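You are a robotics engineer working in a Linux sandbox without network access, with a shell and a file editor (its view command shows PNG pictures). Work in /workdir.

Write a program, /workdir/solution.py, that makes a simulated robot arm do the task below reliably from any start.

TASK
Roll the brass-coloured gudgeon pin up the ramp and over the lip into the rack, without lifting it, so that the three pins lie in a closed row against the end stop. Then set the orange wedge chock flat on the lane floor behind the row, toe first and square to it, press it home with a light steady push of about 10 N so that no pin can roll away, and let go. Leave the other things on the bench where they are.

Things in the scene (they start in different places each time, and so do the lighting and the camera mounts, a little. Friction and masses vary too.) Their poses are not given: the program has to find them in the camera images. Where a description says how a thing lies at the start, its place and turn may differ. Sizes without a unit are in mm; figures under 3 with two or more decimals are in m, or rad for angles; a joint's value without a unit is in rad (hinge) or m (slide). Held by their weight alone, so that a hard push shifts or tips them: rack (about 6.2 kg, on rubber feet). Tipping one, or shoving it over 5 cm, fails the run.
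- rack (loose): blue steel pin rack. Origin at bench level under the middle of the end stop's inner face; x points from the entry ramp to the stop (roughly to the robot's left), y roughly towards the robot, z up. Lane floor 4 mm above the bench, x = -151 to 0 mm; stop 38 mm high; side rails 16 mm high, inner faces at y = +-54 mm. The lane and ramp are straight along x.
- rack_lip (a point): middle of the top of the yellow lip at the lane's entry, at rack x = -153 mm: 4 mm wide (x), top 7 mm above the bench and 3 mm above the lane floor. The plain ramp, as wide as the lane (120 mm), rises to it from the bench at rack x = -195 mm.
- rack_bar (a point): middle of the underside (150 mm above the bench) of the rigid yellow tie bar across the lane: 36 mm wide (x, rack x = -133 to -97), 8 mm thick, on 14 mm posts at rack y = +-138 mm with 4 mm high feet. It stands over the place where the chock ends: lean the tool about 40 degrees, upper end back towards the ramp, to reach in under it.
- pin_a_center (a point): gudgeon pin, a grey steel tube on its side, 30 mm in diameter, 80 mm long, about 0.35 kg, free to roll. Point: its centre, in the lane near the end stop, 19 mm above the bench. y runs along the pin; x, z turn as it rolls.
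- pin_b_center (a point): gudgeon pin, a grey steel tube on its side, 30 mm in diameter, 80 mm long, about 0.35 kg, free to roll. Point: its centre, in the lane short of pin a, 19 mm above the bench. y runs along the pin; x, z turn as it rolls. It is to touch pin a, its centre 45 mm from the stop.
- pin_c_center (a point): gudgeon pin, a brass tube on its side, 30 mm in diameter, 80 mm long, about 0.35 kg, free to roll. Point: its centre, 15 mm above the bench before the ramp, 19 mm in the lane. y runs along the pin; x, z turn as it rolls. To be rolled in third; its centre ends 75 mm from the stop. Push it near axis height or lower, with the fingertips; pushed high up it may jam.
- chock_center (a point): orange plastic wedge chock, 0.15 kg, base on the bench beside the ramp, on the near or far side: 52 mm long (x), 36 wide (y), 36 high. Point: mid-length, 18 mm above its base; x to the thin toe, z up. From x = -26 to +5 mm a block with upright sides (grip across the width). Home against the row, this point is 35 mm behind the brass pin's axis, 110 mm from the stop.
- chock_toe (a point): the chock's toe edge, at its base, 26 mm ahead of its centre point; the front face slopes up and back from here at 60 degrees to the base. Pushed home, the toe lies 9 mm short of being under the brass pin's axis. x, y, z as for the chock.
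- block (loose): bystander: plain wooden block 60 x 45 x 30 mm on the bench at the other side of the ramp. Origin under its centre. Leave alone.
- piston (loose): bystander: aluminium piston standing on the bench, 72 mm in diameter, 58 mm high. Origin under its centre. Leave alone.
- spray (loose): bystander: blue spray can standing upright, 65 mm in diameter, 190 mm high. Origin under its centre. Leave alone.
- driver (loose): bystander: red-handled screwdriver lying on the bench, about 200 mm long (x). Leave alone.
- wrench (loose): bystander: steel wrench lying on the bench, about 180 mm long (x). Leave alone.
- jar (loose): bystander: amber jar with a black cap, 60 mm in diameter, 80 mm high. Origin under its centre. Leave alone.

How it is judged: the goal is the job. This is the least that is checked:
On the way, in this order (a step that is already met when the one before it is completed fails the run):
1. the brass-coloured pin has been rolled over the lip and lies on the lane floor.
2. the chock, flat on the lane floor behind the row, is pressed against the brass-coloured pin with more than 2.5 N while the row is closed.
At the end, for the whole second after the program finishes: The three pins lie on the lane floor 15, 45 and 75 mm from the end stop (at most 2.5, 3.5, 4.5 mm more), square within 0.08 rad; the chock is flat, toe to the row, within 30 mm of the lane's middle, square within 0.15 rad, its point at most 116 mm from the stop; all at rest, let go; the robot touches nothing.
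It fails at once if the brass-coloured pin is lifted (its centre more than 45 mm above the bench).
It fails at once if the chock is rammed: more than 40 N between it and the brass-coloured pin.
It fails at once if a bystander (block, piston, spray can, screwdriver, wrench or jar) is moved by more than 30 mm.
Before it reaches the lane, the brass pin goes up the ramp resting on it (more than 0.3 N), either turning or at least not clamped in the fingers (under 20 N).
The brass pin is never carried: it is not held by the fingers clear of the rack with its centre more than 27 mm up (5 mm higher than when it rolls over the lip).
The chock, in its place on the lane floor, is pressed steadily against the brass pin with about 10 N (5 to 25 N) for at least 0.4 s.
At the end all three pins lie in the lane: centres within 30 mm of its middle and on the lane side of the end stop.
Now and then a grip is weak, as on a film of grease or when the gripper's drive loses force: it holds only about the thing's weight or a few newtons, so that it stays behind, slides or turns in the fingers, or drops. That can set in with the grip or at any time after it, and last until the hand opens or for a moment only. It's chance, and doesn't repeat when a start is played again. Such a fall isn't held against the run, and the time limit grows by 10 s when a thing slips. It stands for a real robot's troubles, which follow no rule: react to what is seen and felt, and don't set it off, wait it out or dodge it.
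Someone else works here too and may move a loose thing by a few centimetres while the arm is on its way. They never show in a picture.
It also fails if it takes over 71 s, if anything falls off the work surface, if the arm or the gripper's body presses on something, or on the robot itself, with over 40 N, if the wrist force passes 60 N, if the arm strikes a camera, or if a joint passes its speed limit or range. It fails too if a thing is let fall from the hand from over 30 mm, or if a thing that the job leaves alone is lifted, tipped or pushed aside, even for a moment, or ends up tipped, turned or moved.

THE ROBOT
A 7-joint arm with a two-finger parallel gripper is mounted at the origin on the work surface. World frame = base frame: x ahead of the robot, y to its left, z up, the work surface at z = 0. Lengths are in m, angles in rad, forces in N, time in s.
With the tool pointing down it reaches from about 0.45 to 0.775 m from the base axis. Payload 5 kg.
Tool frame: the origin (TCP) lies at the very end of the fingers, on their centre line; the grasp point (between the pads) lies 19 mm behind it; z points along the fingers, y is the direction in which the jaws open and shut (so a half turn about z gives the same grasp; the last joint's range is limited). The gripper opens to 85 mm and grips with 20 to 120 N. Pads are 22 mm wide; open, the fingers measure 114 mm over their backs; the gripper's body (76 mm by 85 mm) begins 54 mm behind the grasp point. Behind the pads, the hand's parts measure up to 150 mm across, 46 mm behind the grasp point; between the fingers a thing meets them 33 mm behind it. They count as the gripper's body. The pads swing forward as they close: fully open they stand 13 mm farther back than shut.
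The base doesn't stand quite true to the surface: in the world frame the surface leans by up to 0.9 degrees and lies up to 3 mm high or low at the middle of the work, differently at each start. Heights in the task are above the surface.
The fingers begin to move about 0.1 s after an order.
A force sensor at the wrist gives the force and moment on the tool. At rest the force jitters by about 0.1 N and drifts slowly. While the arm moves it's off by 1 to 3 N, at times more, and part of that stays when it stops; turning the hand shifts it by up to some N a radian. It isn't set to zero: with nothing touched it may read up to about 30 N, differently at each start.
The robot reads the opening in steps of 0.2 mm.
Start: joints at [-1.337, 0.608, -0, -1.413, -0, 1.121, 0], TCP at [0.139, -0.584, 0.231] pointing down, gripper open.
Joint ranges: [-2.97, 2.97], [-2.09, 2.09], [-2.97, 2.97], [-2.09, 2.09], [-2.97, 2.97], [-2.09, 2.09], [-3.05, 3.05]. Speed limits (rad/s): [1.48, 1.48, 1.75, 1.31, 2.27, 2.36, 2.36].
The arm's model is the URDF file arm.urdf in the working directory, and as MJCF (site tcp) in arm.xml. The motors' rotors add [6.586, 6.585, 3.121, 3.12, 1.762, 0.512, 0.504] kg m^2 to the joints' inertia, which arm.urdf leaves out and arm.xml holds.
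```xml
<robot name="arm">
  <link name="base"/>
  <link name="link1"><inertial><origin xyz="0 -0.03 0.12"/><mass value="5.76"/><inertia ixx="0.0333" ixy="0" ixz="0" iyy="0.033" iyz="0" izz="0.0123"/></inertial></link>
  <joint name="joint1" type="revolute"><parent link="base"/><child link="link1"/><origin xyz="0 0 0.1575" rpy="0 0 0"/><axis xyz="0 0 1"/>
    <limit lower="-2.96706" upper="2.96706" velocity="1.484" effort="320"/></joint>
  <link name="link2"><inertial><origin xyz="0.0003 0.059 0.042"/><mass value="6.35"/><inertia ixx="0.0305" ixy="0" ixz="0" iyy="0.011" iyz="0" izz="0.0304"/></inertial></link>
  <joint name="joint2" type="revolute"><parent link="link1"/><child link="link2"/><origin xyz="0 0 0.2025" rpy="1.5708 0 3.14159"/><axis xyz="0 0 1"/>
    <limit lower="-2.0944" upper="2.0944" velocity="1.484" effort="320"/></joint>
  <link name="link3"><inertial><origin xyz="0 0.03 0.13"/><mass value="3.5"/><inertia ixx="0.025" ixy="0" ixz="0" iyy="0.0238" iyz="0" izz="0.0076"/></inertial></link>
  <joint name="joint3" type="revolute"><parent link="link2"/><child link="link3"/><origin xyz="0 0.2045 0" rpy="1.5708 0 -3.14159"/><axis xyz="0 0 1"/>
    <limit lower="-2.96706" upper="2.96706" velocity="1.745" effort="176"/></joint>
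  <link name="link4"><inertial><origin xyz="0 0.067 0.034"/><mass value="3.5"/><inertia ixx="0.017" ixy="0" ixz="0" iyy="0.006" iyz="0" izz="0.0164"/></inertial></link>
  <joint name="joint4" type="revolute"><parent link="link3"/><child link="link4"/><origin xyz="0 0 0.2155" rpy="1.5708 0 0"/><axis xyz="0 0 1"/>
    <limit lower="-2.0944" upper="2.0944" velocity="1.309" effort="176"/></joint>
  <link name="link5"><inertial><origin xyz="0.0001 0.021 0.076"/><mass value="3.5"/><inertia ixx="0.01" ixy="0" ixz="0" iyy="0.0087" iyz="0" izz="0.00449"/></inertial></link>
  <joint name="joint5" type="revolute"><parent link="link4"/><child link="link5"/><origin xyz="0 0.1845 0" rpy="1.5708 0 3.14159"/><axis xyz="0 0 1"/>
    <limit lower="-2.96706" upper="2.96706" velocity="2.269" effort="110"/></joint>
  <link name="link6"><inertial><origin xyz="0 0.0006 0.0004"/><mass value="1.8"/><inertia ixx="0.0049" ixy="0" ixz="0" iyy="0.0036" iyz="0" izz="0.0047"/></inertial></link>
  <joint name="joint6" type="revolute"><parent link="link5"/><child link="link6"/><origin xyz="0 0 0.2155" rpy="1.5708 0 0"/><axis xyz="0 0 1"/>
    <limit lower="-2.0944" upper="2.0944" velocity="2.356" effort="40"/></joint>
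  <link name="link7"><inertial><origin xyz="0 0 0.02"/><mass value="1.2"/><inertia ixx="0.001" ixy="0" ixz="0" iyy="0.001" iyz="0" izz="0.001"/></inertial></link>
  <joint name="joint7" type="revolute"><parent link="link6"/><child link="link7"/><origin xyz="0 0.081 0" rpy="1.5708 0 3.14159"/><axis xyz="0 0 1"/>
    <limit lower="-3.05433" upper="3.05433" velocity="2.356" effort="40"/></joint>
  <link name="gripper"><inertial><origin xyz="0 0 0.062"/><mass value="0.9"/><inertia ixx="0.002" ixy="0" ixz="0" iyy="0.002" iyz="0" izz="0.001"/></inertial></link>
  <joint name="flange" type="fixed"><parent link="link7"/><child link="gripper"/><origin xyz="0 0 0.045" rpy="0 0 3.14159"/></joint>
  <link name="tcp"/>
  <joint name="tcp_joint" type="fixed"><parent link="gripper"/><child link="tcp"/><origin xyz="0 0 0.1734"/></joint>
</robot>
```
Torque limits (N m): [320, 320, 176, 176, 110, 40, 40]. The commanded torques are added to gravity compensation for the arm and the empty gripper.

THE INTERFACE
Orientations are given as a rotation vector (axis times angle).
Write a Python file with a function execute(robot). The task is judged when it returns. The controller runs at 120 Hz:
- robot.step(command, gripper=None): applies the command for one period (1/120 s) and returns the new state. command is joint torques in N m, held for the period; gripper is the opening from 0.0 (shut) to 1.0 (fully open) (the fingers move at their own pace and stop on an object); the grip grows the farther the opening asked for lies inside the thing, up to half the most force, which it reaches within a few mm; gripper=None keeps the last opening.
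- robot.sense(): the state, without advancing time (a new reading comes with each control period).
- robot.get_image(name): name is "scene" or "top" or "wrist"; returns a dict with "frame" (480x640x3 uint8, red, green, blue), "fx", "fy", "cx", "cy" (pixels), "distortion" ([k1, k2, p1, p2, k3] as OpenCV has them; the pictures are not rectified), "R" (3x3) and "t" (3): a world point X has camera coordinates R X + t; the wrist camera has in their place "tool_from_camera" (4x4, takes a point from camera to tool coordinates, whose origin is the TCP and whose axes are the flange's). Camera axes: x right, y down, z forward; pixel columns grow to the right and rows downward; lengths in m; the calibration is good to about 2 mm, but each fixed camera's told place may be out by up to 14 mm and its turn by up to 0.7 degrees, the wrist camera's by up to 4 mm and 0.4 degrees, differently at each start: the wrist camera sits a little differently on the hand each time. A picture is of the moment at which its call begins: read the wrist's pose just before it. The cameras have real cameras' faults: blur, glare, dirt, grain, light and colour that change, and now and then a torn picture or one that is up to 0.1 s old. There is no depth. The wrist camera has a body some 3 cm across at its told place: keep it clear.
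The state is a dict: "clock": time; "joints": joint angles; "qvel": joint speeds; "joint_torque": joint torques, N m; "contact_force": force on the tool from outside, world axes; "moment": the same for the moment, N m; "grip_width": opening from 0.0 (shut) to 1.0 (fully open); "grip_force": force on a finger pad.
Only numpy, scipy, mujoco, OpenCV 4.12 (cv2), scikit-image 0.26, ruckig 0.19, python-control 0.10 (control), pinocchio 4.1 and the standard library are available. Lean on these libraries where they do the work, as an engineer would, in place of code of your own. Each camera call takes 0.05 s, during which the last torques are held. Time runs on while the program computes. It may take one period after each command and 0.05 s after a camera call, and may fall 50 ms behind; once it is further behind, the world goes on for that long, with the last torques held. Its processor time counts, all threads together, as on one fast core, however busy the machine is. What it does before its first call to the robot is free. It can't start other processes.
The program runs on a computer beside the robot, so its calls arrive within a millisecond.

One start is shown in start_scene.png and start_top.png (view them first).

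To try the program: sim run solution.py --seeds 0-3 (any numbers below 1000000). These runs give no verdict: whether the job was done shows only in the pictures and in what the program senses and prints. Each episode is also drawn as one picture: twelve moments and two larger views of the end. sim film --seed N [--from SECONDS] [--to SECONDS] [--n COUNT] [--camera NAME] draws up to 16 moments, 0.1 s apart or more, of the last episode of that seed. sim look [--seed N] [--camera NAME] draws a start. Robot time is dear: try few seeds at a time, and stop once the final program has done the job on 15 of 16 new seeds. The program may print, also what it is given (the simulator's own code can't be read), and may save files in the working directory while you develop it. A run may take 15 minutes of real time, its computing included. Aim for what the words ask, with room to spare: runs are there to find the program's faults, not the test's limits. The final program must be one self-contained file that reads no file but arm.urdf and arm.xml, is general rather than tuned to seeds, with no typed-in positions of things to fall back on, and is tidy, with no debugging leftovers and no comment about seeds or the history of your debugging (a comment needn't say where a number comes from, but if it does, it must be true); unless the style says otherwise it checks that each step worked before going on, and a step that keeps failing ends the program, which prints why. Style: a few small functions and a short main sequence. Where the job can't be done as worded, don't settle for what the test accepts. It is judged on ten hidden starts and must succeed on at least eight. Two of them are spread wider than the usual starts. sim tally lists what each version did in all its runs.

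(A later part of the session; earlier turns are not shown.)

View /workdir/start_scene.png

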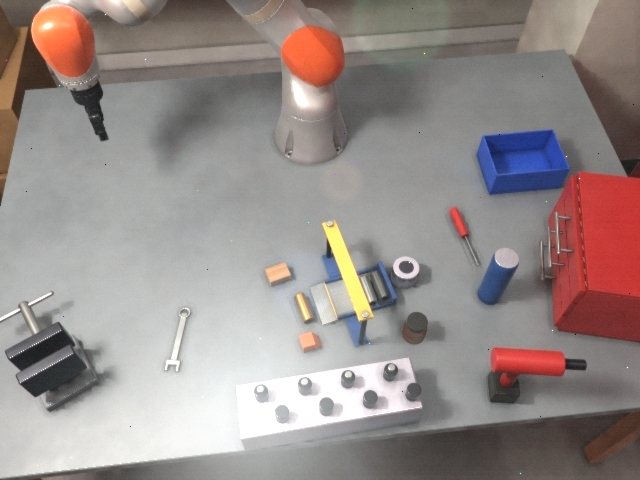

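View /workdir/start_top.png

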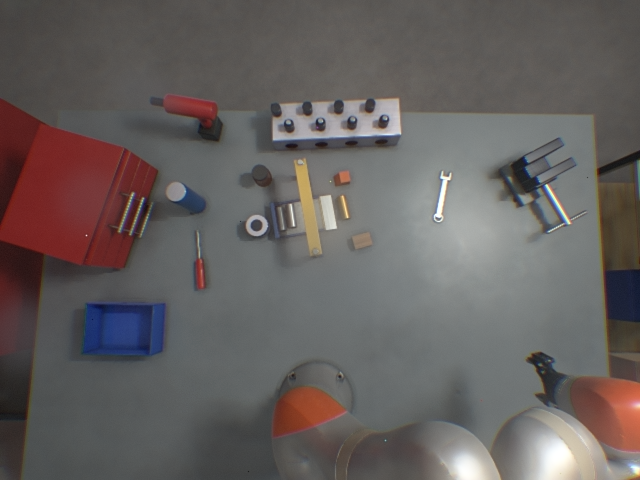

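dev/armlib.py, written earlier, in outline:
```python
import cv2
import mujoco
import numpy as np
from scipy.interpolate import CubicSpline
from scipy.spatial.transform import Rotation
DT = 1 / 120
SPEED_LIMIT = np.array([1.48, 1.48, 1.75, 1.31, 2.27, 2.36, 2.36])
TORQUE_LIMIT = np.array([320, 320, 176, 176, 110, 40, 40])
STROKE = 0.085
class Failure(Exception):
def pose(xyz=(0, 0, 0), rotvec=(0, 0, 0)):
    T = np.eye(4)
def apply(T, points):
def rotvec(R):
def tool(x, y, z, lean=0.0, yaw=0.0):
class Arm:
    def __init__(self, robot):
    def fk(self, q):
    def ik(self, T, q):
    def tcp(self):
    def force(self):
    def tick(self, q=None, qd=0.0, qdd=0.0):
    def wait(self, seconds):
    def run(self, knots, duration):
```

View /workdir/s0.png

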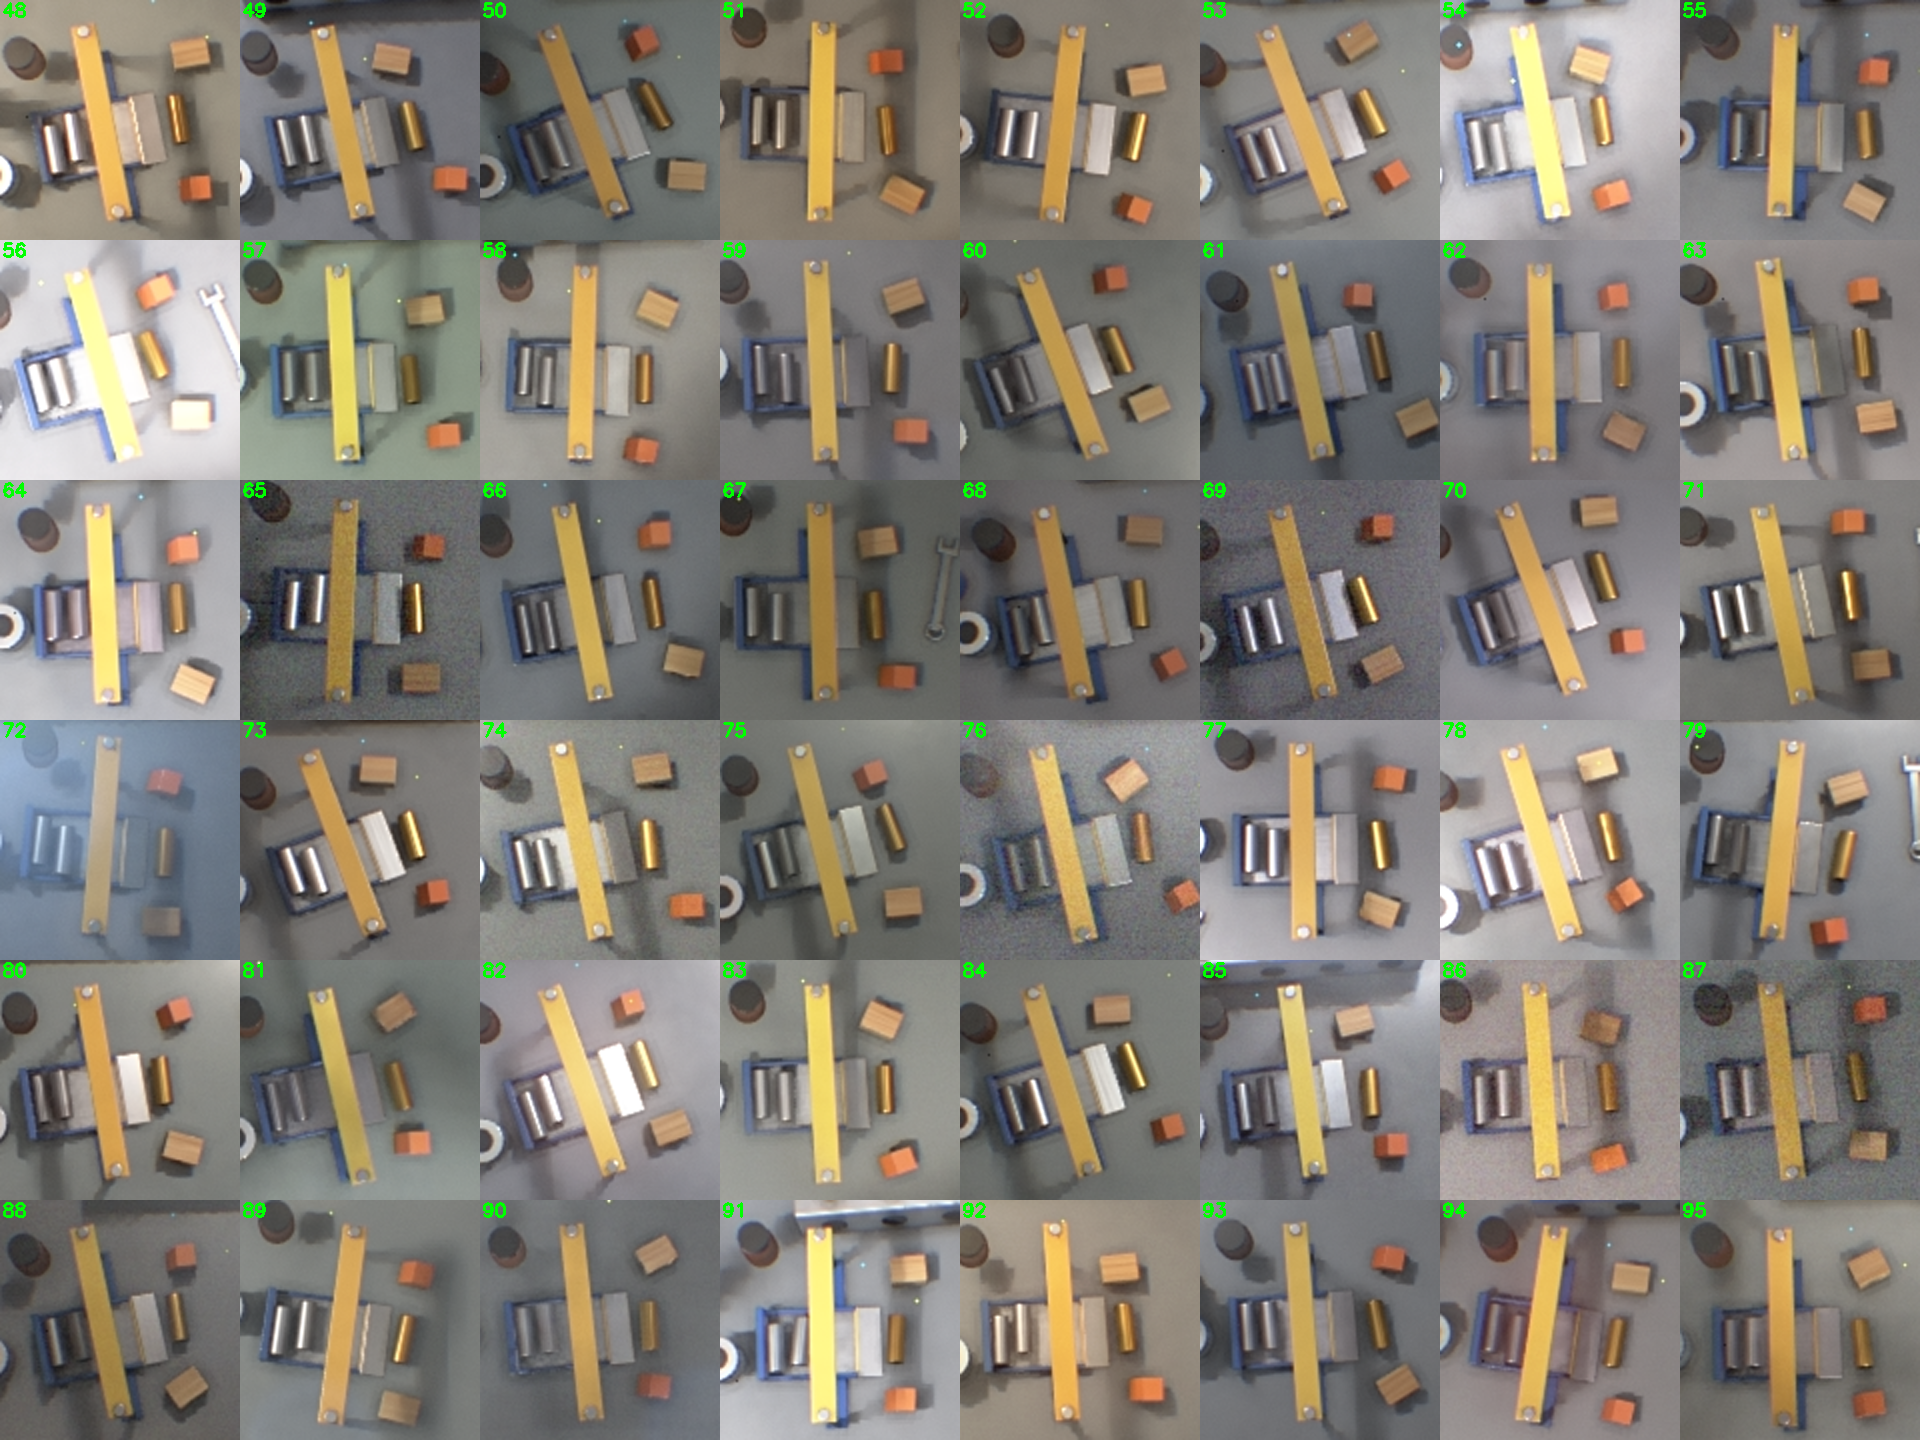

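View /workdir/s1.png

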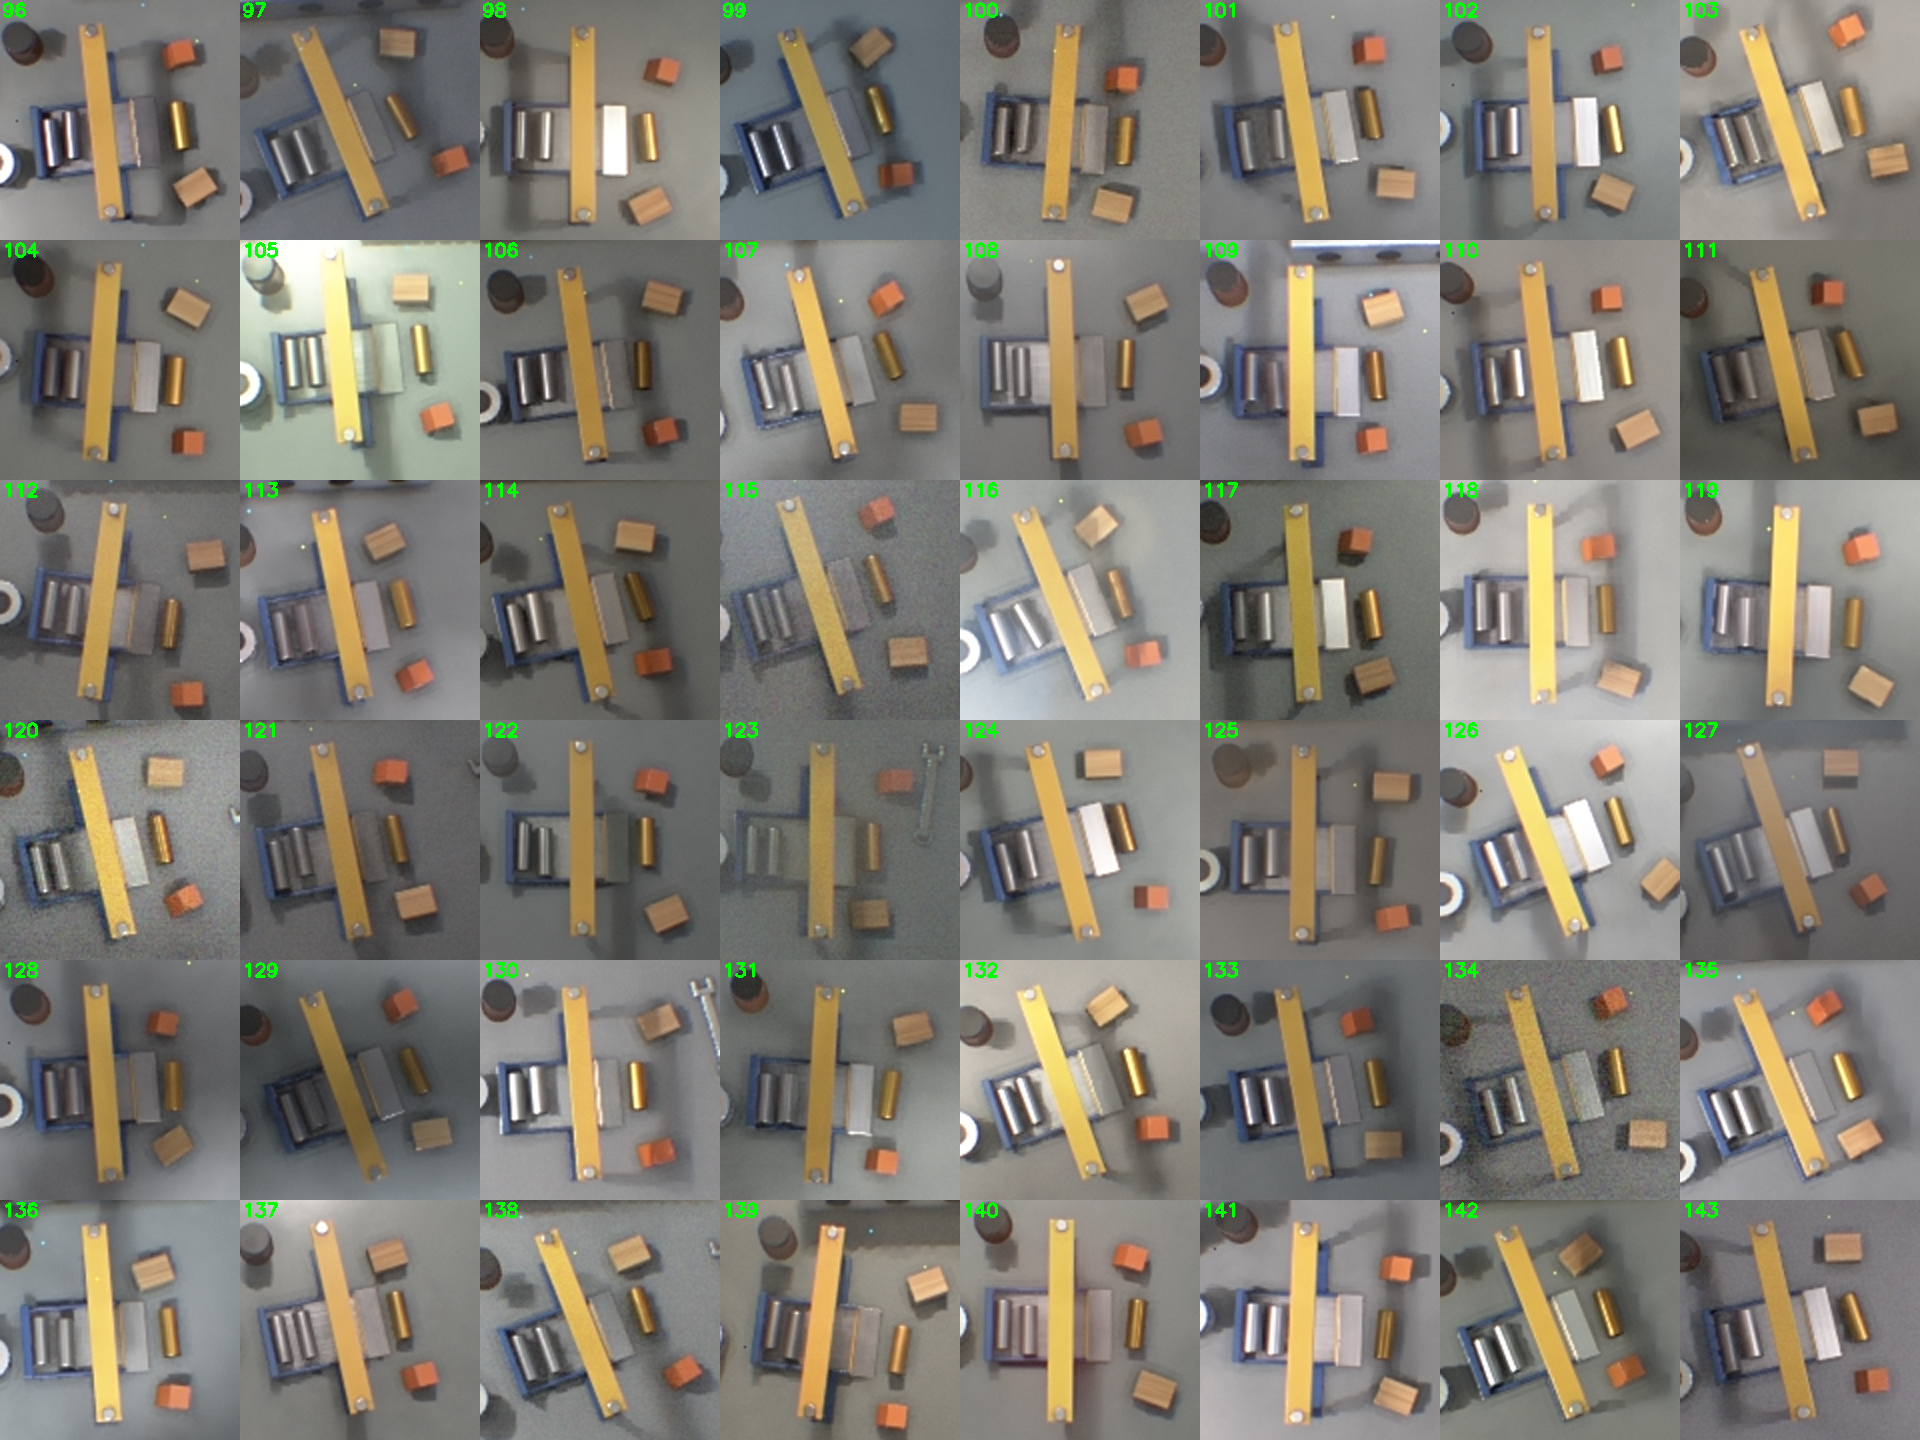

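```bash
cd /workdir; cat > dev/vis.py <<'E'
from armlib import *
from itertools import product
from scipy.optimize import least_squares
from scipy.ndimage import gaussian_filter1d

MM = 1e-3


def box(x, y, z):
    return np.array(list(product(x, y, z))) * MM


def both_sides(solid):
    return [solid, solid * (1, -1, 1)]


RING = np.linspace(0, 2 * np.pi, 24, endpoint=False)
PIN = np.array([(15 * np.cos(a), y, 15 * np.sin(a)) for y in (-40, 40) for a in RING]) * MM
CHOCK = np.array([(x, y, z) for y in (-18, 18) for x, z in ((-26, 0), (26, 0), (5.2, 36), (-26, 36))]) * MM
BAR = box((-133, -97), (-150, 150), (150, 158))
LIP = box((-155, -151), (-54, 54), (6, 7))
FRAME = [box((0, 12), (-60, 60), (0, 38)), *both_sides(box((-151, 0), (54, 60), (4, 16))),
         *both_sides(box((-133, -97), (60, 150), (0, 4)))]
RACK_MODEL = {"yellow": [BAR, LIP], "blue": FRAME}
PIN_MODEL = {"yellow": [PIN]}
CHOCK_MODEL = {"orange": [CHOCK]}


def set_back(width):
    """How far behind the TCP the fingertips stand at this opening."""
    return 0.013 * (width / STROKE) ** 3


def hand_solids(width):
    gap, back = width / 2 / MM, set_back(width) / MM
    pad = box((-12, 12), (gap - 1, gap + 9), (1 - back, -40 - back))
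    finger = box((-9, 9), (gap, gap + 16), (-6 - back, -45 - back))
    link = np.r_[box((-20, 20), (gap - 1, gap + 20), (-38 - back,)), box((-20, 20), (5, 70), (-75,))]
    return both_sides(pad) + both_sides(finger) + both_sides(link)


class View:
    def __init__(self, image, tcp=None, width=0.0):
        self.K = np.array([[image["fx"], 0, image["cx"]], [0, image["fy"], image["cy"]], [0, 0, 1]])
        self.distortion = np.array(image["distortion"], float)
        self.frame = image["frame"]
        if tcp is None:
            self.camera = np.linalg.inv(np.r_[np.c_[image["R"], image["t"]], [[0, 0, 0, 1]]])
            self.hand = []
        else:
            self.camera = tcp @ image["tool_from_camera"]
            self.hand = [apply(tcp, solid) for solid in hand_solids(width)]
        rgb = cv2.GaussianBlur(cv2.medianBlur(image["frame"], 3).astype(np.float32), (0, 0), 1.0)
        sample = rgb[:340:8, ::8].reshape(-1, 3) + 1
        tint = np.median(sample / sample.mean(1, keepdims=True), axis=0)
        r, g, b = cv2.split(rgb / tint)
        scale = (r + g + b) / 3 + 0.7 * np.median(sample)
        self.maps = {"yellow": (0.5 * (r + g) - b) / scale, "blue": (b - r) / scale,
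                     "orange": (r - g) / scale, "not_wood": (r - 1.7 * g + 0.7 * b) / scale, "grey": np.log(scale)}

    def project(self, points, mount=np.eye(4)):
        p = apply(np.linalg.inv(self.camera @ mount), points)
        p[:, 2] = np.maximum(p[:, 2], 0.01)
        if self.distortion.any():
            return cv2.projectPoints(p, np.zeros(3), np.zeros(3), self.K, self.distortion)[0][:, 0]
        return (p / p[:, 2:]) @ self.K[:2].T

    def sample(self, channel, pixels):
        return cv2.remap(self.maps[channel], pixels.astype(np.float32), None, cv2.INTER_LINEAR, borderMode=cv2.BORDER_REPLICATE)

    def mask(self, solids, mount):
        mask = np.zeros((480, 640), np.uint8)
        for solid in solids:
            cv2.fillConvexPoly(mask, cv2.convexHull(np.rint(self.project(solid, mount)).astype(np.int32)), 1)
        return mask


def inside(mask, pixels, beyond=1):
    return cv2.remap(mask, pixels[None].astype(np.float32), None, cv2.INTER_NEAREST, borderValue=beyond)[0] > 0


def outline(view, solids, T, mount, step=7):
    points, normals = [], []
    for solid in solids:
        px = view.project(apply(T, solid), mount)
        hull = cv2.convexHull(px.astype(np.float32), returnPoints=False)[:, 0]
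        for i, j in zip(hull, np.roll(hull, -1)):
            d = px[j] - px[i]
            length = np.hypot(*d) + 1e-9
            n = int(min(length / step + 0.5, 60))
            points.append(solid[i] + np.outer((np.arange(n) + 0.5) / max(n, 1), solid[j] - solid[i]))
            normals.append(np.tile((d[1] / length, -d[0] / length), (n, 1)))
    return np.concatenate(points), np.concatenate(normals)


def match_edges(view, model, T, mount, reach, hiding=()):
    found, total = [], 0
    cover = view.hand + list(hiding)
    for channel, solids in model.items():
        points, normals = outline(view, solids, T, mount)
        px = view.project(apply(T, points), mount)
        placed = [apply(T, s) for s in solids]
        hidden = cv2.dilate(view.mask(cover, mount), np.ones((13, 13), np.uint8))
        seen = ~inside(hidden, px) & ~inside(view.mask(placed, mount), px + 3 * normals)
        cover = cover + placed
        if not seen.any():
            continue
        points, normals, px = points[seen], normals[seen], px[seen]
        offsets = np.arange(-reach - 3, reach + 4)
        profile = view.sample(channel, px[:, None] + offsets[None, :, None] * normals[:, None])
        drop = -gaussian_filter1d(profile, 1.2, order=1, mode="nearest")
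        best = 3 + np.argmax((drop * (1 - 0.5 * (offsets / reach) ** 2))[:, 3:-3], axis=1)
        before, peak, after = (drop[np.arange(len(px)), best + k] for k in (-1, 0, 1))
        shift = offsets[best] + np.clip(0.5 * (after - before) / np.maximum(2 * peak - before - after, 1e-6), -1, 1)
        good = peak > max(0.008, 0.25 * np.percentile(peak, 75))
        found.append(np.c_[points, normals, px + shift[:, None] * normals][good])
        total += len(px)
    return np.concatenate(found + [np.zeros((0, 7))]), total


def fit(views, model, place, sigma, mount, reaches, hiding=(), calibrate=False):
    n = len(sigma)
    sigma = np.r_[sigma, [0.003] * 3 + [0.005] * 3] if calibrate else np.array(sigma)
    def unpack(u):
        p = u * sigma
        return place(p[:n]), mount @ pose(p[n:n + 3], p[n + 3:]) if calibrate else mount
    def errors(u):
        T, M = unpack(u)
        return np.concatenate([((v.project(apply(T, m[:, :3]), M) - m[:, 5:]) * m[:, 3:5]).sum(1)
                               for v, (m, _) in zip(views, matches)])
    u = np.zeros(len(sigma))
    for reach in reaches:
        matches = [match_edges(v, model, *unpack(u), reach, hiding) for v in views]
        scale = max(1.0, reach / 5)
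        u = least_squares(lambda u: np.r_[errors(u) / scale, 0.7 * u], u, loss="cauchy", max_nfev=6).x
    e = errors(u)
    global LAST; LAST = matches, e
    return *unpack(u), np.sum(np.abs(e) < 2.5) / max(40, sum(total for _, total in matches))


def flat(x, y, yaw, z=0.0):
    return pose((x, y, z), (0, 0, yaw))


def find_patch(view, channel, base, xs, ys, z, size, yaws, mount=np.eye(4), cell=0.003):
    """Best place (x, y, yaw in the frame `base`) for a rectangle that stands out in a colour channel."""
    r = int((np.hypot(*size) / 2 + 0.02) / cell)
    gx, gy = (np.arange(lo - r * cell, hi + r * cell, cell) for lo, hi in (xs, ys))
    X, Y = np.meshgrid(gx, gy)
    plan = view.sample(channel, view.project(apply(base, np.c_[X.ravel(), Y.ravel(), np.full(X.size, z)]), mount).reshape(*X.shape, 2))
    U, V = np.meshgrid(*2 * [np.arange(-r, r + 1) * cell])
    best = (-np.inf,)
    for yaw in yaws:
        out = np.maximum(np.abs(U * np.cos(yaw) + V * np.sin(yaw)) - size[0] / 2, np.abs(V * np.cos(yaw) - U * np.sin(yaw)) - size[1] / 2)
        core, rim = np.clip(0.5 - out / cell, 0, 1), (out > 0.003) & (out < 0.015)
        _, score, _, (i, j) = cv2.minMaxLoc(cv2.matchTemplate(plan, (core / core.sum() - rim / rim.sum()).astype(np.float32), cv2.TM_CCORR))
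        best = max(best, (score, gx[i + r], gy[j + r], yaw))
    return best
E
cat > dev/t1.py <<'E'
import sys;sys.path.insert(0,'dev')
from vis import *
import vis,pickle,glob,time
np.set_printoptions(precision=2,suppress=True,linewidth=150)
def draw(im,v,solids,T,M,c):
    for s in solids:
        cv2.polylines(im,[cv2.convexHull(np.rint(v.project(apply(T,s),M)*8).astype(np.int32))],True,c,1,cv2.LINE_AA,3)
if __name__=='__main__':
  for k,f in enumerate(sorted(glob.glob('data/p1*'))):
    D,rack,L=pickle.load(open(f,'rb'))
    t=time.time();top=View(D[0]);s,x,y,yaw=find_patch(top,'yellow',np.eye(4),(.35,.8),(-.35,.35),.158,(.036,.3),np.radians(np.arange(45,136,3)),cell=.005);print(s,time.time()-t)
    r0=flat(x,y,yaw)@pose((.115,0,0))
    V=[View(d,d['tcp'],.085) for d in D[2:7]]
    t=time.time()
    T,M,q=fit(V[:1],RACK_MODEL,lambda p:r0@flat(*p),[.03,.03,.1],np.eye(4),(40,20,8));print(q,time.time()-t)
    r1=T
    T,M,q=fit(V,RACK_MODEL,lambda p:r1@pose(p[:3],p[3:]),[.01,.01,.003,.01,.01,.05],np.eye(4),(16,8,4,4),calibrate=True)
    print(q,time.time()-t,T[:3,3]*1e3,np.degrees(T[2,:2]),M[:3,3]*1e3,np.degrees(rotvec(M[:3,:3])),np.median(abs(vis.LAST[1])))
    ims=[]
    for v,(m,_) in zip(V,vis.LAST[0]):
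        im=(255*(v.frame[...,::-1]/255)**.7).astype(np.uint8).copy();draw(im,v,[BAR,LIP]+FRAME,T,M,(0,255,0));draw(im,v,v.hand,np.eye(4),M,(255,0,255))
        for p in m[:,5:]:cv2.circle(im,tuple(np.rint(p).astype(int)),1,(0,0,255),-1)
        ims.append(im)
    cv2.imwrite(f'm{k}.png',cv2.resize(np.vstack([np.hstack(ims[:2]),np.hstack(ims[3:5])]),None,fx=1.5,fy=1.5,interpolation=cv2.INTER_CUBIC))
E
OMP_NUM_THREADS=1 python dev/t1.py
```

View /workdir/m2.png

```text
0.33139336109161377 0.06046247482299805
0.79 0.025792360305786133
0.8425925925925926 0.1615135669708252 [549.98 119.91   1.78] [-0.8   0.75] [-0.15  1.67 -0.3 ] [ 0.23  0.15 -0.01] 0.5281125637931808
0.3457719683647156 0.04391169548034668
0.8 0.032790184020996094
0.7620481927710844 0.21494770050048828 [534.84 162.38   0.97] [-1.63  0.3 ] [ 0.06  5.17 -0.99] [ 1.17 -0.16 -0.02] 0.4791306554855029
0.34765350818634033 0.03881692886352539
0.7261904761904762 0.031560420989990234
0.8354430379746836 0.21985077857971191 [602.42  -5.96   6.56] [-0.71  0.42] [-0.03  4.5  -0.25] [0.45 0.07 0.55] 0.407920380451773
```

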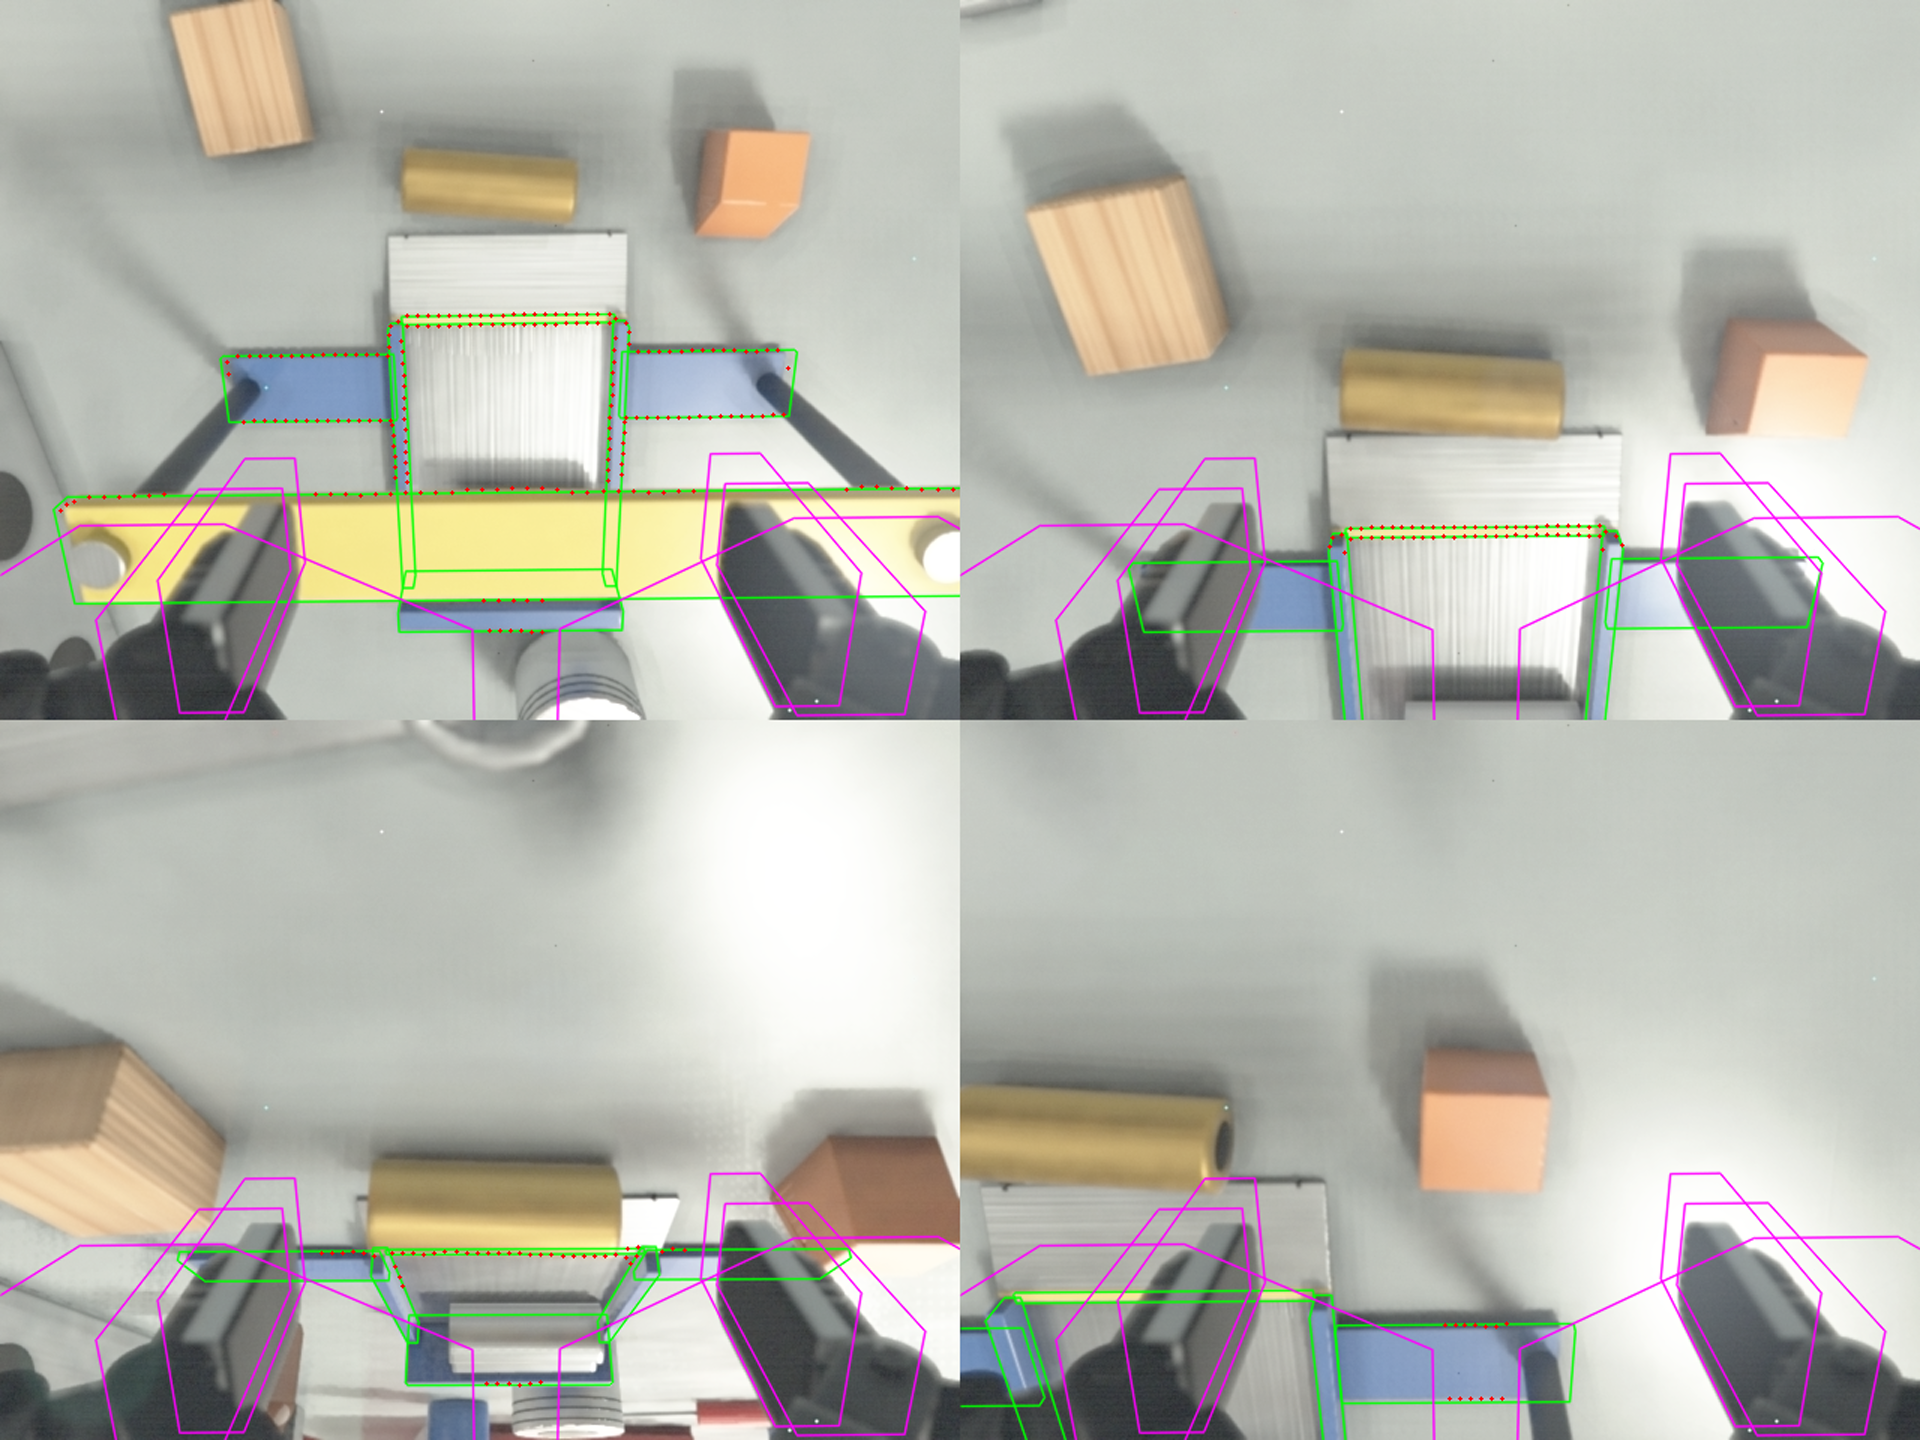

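```bash
cd /workdir; cat > dev/t2.py <<'E'
import sys;sys.path.insert(0,'dev')
from t1 import *
rows=[]
for f in sorted(glob.glob('data/p1*'))[1:]:
    D,rack,L=pickle.load(open(f,'rb'));print(D[2]['tool_from_camera'][:3,3])
    r=[]
    for d,w,(a,b) in ((D[6],.085,(80,240)),(D[6],.085,(440,600)),(D[7],0,(260,420))):
        v=View(d,np.eye(4),w);im=cv2.resize((255*(v.frame[290:440,a:b,::-1]/255)**.5).astype(np.uint8),None,fx=4,fy=4,interpolation=cv2.INTER_CUBIC)
        g=w*500;bk=set_back(w)*1e3
        for s in both_sides(box((-11,11),(g,g+7.5),(-bk,-bk-37.5))):
            p=(v.project(s)-[a,290]+.5)*4
            for i in range(8):
                for k in (1,2,4): cv2.line(im,tuple(p[i].astype(int)),tuple(p[i^k].astype(int)),(0,255,0),1)
        r.append(im)
    rows.append(np.hstack(r))
cv2.imwrite('m.png',np.vstack(rows))
E
python dev/t2.py
```

View /workdir/m.png

```text
[ 0.08 -0.   -0.14]
[ 0.08 -0.   -0.14]
```

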